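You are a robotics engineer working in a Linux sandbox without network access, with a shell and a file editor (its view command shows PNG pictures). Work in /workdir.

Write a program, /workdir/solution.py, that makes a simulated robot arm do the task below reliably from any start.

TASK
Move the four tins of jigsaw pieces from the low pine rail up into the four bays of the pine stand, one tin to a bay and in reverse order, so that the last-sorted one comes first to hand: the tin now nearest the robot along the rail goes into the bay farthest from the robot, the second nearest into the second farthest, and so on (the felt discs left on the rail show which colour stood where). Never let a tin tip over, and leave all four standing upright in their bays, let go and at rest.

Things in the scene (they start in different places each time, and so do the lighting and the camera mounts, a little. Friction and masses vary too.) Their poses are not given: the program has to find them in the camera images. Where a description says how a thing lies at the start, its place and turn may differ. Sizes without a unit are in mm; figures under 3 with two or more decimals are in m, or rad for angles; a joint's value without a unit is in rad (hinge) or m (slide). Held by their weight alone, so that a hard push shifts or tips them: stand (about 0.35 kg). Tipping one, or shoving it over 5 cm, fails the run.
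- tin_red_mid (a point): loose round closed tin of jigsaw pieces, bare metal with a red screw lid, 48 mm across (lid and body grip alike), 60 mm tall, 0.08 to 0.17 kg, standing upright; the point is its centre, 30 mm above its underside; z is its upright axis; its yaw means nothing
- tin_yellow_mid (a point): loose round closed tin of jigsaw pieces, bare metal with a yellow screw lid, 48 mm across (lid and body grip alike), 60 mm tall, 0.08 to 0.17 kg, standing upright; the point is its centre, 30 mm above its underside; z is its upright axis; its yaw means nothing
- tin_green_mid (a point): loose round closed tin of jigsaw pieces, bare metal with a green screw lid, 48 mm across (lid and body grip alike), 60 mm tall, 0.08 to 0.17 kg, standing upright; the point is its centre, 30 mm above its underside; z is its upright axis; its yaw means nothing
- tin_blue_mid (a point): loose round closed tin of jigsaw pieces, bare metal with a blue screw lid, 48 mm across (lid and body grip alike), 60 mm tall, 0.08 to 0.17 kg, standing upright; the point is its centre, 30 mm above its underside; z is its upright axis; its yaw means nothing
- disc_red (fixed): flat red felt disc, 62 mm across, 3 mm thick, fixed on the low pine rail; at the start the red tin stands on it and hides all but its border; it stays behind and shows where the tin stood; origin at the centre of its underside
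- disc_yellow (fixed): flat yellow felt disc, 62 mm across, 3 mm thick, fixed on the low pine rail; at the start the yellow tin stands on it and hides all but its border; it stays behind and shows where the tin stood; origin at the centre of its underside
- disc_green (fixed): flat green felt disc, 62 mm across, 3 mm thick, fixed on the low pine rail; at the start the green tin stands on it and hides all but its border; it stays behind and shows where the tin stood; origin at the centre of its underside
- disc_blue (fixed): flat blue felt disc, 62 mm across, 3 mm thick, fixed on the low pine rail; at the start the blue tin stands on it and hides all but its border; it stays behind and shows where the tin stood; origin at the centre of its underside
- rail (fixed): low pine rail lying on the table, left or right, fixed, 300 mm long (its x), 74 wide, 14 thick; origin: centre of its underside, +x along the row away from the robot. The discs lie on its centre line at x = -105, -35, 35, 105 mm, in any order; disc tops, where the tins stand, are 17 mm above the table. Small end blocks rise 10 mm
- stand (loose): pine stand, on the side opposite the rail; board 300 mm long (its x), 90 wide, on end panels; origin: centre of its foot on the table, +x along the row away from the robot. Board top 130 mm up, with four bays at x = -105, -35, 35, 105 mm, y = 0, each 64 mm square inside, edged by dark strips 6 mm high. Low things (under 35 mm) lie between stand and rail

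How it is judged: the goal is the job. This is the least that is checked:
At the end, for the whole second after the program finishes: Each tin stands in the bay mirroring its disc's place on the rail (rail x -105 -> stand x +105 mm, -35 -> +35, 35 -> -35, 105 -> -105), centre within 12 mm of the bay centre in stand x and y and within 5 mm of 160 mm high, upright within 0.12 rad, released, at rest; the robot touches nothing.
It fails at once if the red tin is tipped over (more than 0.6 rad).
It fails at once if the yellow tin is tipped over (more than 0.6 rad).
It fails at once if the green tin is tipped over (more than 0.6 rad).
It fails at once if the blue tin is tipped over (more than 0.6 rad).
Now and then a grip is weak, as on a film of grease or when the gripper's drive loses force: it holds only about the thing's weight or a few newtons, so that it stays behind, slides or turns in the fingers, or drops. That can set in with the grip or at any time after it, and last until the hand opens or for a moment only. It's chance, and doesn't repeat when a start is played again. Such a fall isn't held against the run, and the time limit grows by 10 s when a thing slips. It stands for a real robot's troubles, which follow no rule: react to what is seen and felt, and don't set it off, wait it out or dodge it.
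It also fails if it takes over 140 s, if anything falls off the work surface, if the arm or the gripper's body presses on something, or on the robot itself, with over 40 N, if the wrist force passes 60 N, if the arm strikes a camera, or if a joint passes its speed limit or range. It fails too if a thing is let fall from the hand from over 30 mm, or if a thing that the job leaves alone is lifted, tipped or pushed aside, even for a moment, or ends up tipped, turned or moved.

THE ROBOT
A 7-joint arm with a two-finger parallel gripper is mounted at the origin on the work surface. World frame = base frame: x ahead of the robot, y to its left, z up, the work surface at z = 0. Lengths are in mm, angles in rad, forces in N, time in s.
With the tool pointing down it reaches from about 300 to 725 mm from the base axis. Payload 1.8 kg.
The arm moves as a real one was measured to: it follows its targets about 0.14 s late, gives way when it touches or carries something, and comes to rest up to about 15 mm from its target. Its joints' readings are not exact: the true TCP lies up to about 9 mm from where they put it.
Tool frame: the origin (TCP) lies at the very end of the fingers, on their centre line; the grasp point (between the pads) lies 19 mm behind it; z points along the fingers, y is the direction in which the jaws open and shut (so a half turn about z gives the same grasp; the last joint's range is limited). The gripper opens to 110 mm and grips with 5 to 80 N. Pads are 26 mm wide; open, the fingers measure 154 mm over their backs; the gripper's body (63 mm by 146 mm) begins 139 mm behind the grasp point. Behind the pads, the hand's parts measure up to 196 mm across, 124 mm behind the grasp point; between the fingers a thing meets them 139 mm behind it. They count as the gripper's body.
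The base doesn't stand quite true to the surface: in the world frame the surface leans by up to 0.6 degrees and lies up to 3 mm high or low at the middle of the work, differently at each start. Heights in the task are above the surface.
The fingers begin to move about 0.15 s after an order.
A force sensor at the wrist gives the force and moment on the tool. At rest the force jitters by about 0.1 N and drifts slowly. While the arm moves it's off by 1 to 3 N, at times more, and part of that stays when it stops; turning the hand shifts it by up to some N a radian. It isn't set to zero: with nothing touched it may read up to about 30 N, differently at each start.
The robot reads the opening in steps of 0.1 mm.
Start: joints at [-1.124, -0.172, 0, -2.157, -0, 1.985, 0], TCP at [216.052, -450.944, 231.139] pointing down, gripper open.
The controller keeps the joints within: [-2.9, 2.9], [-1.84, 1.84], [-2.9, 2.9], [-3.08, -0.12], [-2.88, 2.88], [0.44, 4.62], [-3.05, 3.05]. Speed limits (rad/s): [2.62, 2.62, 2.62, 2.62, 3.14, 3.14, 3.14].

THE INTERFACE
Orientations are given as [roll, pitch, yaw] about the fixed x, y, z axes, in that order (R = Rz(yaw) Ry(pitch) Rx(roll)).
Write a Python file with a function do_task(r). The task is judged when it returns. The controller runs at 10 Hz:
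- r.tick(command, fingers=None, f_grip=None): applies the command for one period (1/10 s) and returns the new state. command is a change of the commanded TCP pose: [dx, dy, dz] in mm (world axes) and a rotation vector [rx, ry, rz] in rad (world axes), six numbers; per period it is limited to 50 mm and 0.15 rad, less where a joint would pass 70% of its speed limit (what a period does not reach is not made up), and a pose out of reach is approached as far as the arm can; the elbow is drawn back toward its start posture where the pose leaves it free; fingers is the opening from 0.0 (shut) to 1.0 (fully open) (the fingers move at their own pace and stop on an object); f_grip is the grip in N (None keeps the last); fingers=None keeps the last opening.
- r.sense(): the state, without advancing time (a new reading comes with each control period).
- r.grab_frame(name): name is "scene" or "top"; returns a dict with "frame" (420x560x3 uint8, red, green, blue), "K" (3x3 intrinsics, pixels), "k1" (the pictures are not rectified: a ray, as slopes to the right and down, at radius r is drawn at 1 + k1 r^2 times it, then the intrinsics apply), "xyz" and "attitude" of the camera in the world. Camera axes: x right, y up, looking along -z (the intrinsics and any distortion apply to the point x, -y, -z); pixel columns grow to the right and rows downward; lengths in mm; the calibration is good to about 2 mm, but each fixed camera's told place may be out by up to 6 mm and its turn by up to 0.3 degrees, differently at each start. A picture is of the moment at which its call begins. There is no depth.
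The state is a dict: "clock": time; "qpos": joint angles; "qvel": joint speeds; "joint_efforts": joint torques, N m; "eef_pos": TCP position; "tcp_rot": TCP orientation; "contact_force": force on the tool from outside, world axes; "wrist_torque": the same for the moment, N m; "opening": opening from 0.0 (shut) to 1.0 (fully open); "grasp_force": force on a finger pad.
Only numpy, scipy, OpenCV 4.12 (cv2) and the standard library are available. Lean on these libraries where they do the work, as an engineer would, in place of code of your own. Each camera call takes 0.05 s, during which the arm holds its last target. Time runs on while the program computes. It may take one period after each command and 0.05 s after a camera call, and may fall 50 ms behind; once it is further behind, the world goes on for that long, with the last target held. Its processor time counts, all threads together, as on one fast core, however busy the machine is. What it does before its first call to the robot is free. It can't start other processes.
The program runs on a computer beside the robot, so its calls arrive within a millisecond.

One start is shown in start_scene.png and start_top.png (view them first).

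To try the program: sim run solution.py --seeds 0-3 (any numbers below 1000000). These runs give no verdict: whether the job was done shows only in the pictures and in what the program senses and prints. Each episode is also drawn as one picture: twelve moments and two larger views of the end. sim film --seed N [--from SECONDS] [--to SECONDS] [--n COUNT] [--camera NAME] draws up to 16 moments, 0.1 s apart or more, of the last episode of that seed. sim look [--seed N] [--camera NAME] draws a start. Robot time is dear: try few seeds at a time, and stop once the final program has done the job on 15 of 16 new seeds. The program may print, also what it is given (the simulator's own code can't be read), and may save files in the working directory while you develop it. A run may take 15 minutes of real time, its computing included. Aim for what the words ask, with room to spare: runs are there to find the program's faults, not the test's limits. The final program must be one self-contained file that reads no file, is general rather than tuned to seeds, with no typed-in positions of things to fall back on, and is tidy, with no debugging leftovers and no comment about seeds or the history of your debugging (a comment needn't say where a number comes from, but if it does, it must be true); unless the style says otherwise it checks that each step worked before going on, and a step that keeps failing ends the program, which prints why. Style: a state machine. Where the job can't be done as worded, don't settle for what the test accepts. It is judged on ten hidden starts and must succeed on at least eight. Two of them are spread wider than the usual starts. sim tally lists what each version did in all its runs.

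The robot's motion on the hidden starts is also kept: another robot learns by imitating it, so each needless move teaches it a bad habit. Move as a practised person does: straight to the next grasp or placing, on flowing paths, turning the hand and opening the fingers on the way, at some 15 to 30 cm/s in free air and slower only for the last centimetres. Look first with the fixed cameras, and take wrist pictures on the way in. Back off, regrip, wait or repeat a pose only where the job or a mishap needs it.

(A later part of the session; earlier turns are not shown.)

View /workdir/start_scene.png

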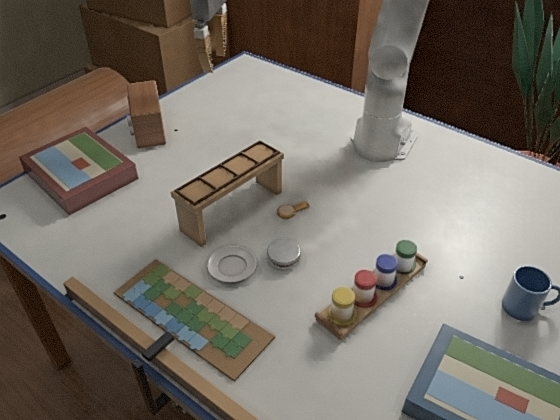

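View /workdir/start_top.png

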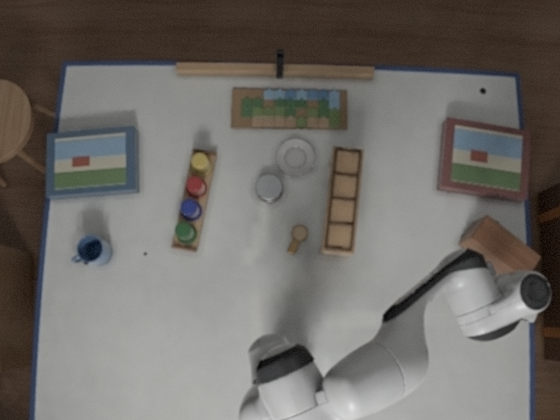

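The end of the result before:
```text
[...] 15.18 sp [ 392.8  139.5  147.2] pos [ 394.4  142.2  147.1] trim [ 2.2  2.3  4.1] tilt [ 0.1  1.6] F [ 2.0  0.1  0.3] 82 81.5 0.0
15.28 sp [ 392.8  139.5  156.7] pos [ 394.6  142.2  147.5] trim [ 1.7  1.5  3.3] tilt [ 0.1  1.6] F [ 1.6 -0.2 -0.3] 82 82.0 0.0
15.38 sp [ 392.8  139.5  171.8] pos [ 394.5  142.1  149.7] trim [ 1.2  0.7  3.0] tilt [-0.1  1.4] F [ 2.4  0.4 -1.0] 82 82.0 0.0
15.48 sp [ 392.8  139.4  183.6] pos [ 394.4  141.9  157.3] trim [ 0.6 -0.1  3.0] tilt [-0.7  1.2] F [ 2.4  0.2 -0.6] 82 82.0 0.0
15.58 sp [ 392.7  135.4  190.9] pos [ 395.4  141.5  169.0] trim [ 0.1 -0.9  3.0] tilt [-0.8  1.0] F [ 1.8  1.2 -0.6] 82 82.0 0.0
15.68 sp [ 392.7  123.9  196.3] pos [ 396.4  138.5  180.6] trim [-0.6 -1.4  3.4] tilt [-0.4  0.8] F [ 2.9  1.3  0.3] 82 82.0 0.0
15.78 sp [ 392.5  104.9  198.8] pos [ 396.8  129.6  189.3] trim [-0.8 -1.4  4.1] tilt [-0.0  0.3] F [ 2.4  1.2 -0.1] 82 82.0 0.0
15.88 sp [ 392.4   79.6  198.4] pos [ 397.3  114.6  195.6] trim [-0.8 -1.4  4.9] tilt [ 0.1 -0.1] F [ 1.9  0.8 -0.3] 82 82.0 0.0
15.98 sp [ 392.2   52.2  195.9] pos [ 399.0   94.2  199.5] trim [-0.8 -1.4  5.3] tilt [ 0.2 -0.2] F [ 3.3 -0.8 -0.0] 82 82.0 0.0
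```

```bash
cd /workdir; cat > armfit.py <<'E'
import pickle,glob,numpy as np
from scipy.spatial.transform import Rotation as Rot
from scipy.optimize import least_squares
np.set_printoptions(precision=3,suppress=True,linewidth=200)
DH=[(0,.333,0),(0,0,-1),(0,.316,1),(.0825,0,1),(-.0825,.384,-1),(0,0,1),(.088,0,1)]
MS=[4.97,.65,3.23,3.59,1.23,1.67,2.2];CM=[(.004,.002,-.048),(-.003,-.029,.003),(.027,.039,-.066),(-.053,.104,.027),(-.012,.041,-.038),(.06,-.014,-.01),(0,0,.13)]
def kin(q):
    T=np.eye(4);Ts=[]
    for (a,d,al),t in zip(DH,q):
        ca,sa,c,s=np.cos(al*np.pi/2),np.sin(al*np.pi/2),np.cos(t),np.sin(t)
        T=T@[[c,-s,0,a],[s*ca,c*ca,-sa,-sa*d],[s*sa,c*sa,ca,ca*d],[0,0,0,1]];Ts.append(T)
    Ts=np.array(Ts);Z=Ts[:,:3,2];O=Ts[:,:3,3]
    jac=lambda p:np.vstack([np.cross(Z,p-O).T,Z.T])
    p=O[6]+.3483*Z[6];M=np.zeros((7,7))
    for i in range(7):
        Jc=jac(Ts[i,:3,:3]@CM[i]+O[i]);Jc[:,i+1:]=0;M+=MS[i]*Jc[:3].T@Jc[:3]+.01*Jc[3:].T@Jc[3:]
    return p,Ts[6,:3,:3],jac(p),jac(O[6]+.107*Z[6]),M
Q0=np.array([-1.124,-.172,0,-2.157,0,1.985,0])
def ik(q,p,R,pull):
    for k in range(4):
        a,b,J,_,_=kin(q);Jp=np.linalg.pinv(J)
        q=q+Jp@np.r_[p-a,Rot.from_matrix(R@b.T).as_rotvec()]+pull*(np.eye(7)-Jp@J)@(Q0-q)
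    return q
def runs():
    out=[]
    for f in sorted(glob.glob('data/r_*'))[:4]:
        T=pickle.load(open(f,'rb'))['ticks'];out.append([(c,s) for c,_,s,_,_ in T])
    return out
if __name__=='__main__':
  for T in runs():
    p,R,*_=kin(T[0][1]['qpos']); 
    for c,s in T[::12]: print(s['qpos'],s['qvel'])
    break
E
python3 armfit.py
```

```text
[-1.124 -0.172  0.    -2.157 -0.     1.985  0.   ] [-0.     0.003  0.004  0.    -0.002 -0.006 -0.001]
[-0.897 -0.06   0.161 -2.172  0.002  2.113 -0.235] [ 0.247  0.22   0.101  0.032 -0.001  0.185 -0.784]
[-0.675  0.325  0.182 -2.021 -0.067  2.337 -0.506] [ 0.068  0.255 -0.113  0.003 -0.032  0.224  0.006]
[-0.61   0.302  0.12  -1.975 -0.065  2.275 -0.502] [ 0.052 -0.256 -0.003 -0.003  0.065 -0.26   0.015]
[-0.336 -0.381  0.257 -2.466  0.105  2.074 -0.012] [ 0.339 -0.518  0.205 -0.291  0.218 -0.217  0.57 ]
[ 0.046 -0.628  0.379 -2.698  0.243  2.097  0.428] [ 0.168  0.036 -0.098 -0.211  0.003  0.229  0.059]
[ 0.185 -0.568  0.248 -2.716  0.168  2.162  0.492] [ 0.1   -0.002 -0.12   0.159 -0.093 -0.253  0.058]
[ 0.068 -0.529 -0.185 -2.618 -0.094  2.115  0.047] [-0.229  0.391 -0.395  0.13  -0.133  0.293 -0.752]
[-0.185  0.132 -0.378 -2.23   0.054  2.353 -0.632] [-0.153  0.251  0.168 -0.001  0.146  0.243 -0.107]
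[-0.323  0.221 -0.241 -2.2    0.086  2.408 -0.662] [-0.06  -0.17   0.05   0.11  -0.073 -0.292  0.002]
[-0.229 -0.32   0.069 -2.407  0.022  2.077 -0.076] [ 0.221 -0.358  0.344 -0.133  0.134 -0.217  0.691]
[ 0.03  -0.399  0.294 -2.543  0.129  2.158  0.417] [ 0.099  0.181 -0.044 -0.105 -0.002  0.221  0.069]
[ 0.135 -0.353  0.195 -2.527  0.098  2.174  0.452] [ 0.072 -0.077 -0.09   0.218 -0.053 -0.341  0.023]
[-0.013 -0.441 -0.227 -2.564 -0.105  2.141 -0.102] [-0.261  0.149 -0.382 -0.003 -0.121  0.235 -0.777]
[-0.252  0.04  -0.387 -2.421  0.014  2.46  -0.688] [-0.13   0.328  0.16  -0.     0.146  0.261 -0.101]
[-0.387  0.018 -0.255 -2.375  0.023  2.389 -0.705] [-0.062 -0.301  0.102  0.    -0.081 -0.299  0.032]
[-0.228 -0.342  0.166 -2.4    0.053  2.061  0.041] [ 0.258 -0.022  0.325  0.148  0.109 -0.142  0.685]
[-0.023 -0.158  0.279 -2.34   0.08   2.176  0.397] [ 0.104  0.033 -0.08  -0.046 -0.012  0.095  0.04 ]
[ 0.074 -0.183  0.184 -2.326  0.048  2.143  0.417] [ 0.062 -0.183 -0.082  0.149 -0.015 -0.297 -0.001]
[-0.1   -0.417 -0.232 -2.577 -0.12   2.161 -0.206] [-0.312 -0.001 -0.379 -0.159 -0.174  0.221 -0.751]
[-0.338 -0.089 -0.407 -2.603 -0.077  2.522 -0.723] [-0.11   0.294  0.129  0.001  0.128  0.199 -0.089]
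[-0.477 -0.144 -0.259 -2.556 -0.056  2.41  -0.741] [-0.054 -0.252  0.181  0.    -0.002 -0.267  0.044]
[-0.298 -0.329  0.196 -2.398  0.055  2.094 -0.003] [ 0.235  0.099  0.298  0.342  0.036 -0.18   0.688]
[-0.082  0.031  0.289 -2.12   0.004  2.137  0.392] [ 0.104  0.097 -0.103 -0.038 -0.036  0.114  0.024]
[ 0.021 -0.021  0.191 -2.098 -0.005  2.079  0.403] [ 0.064 -0.234 -0.068  0.229 -0.001 -0.412 -0.002]
```

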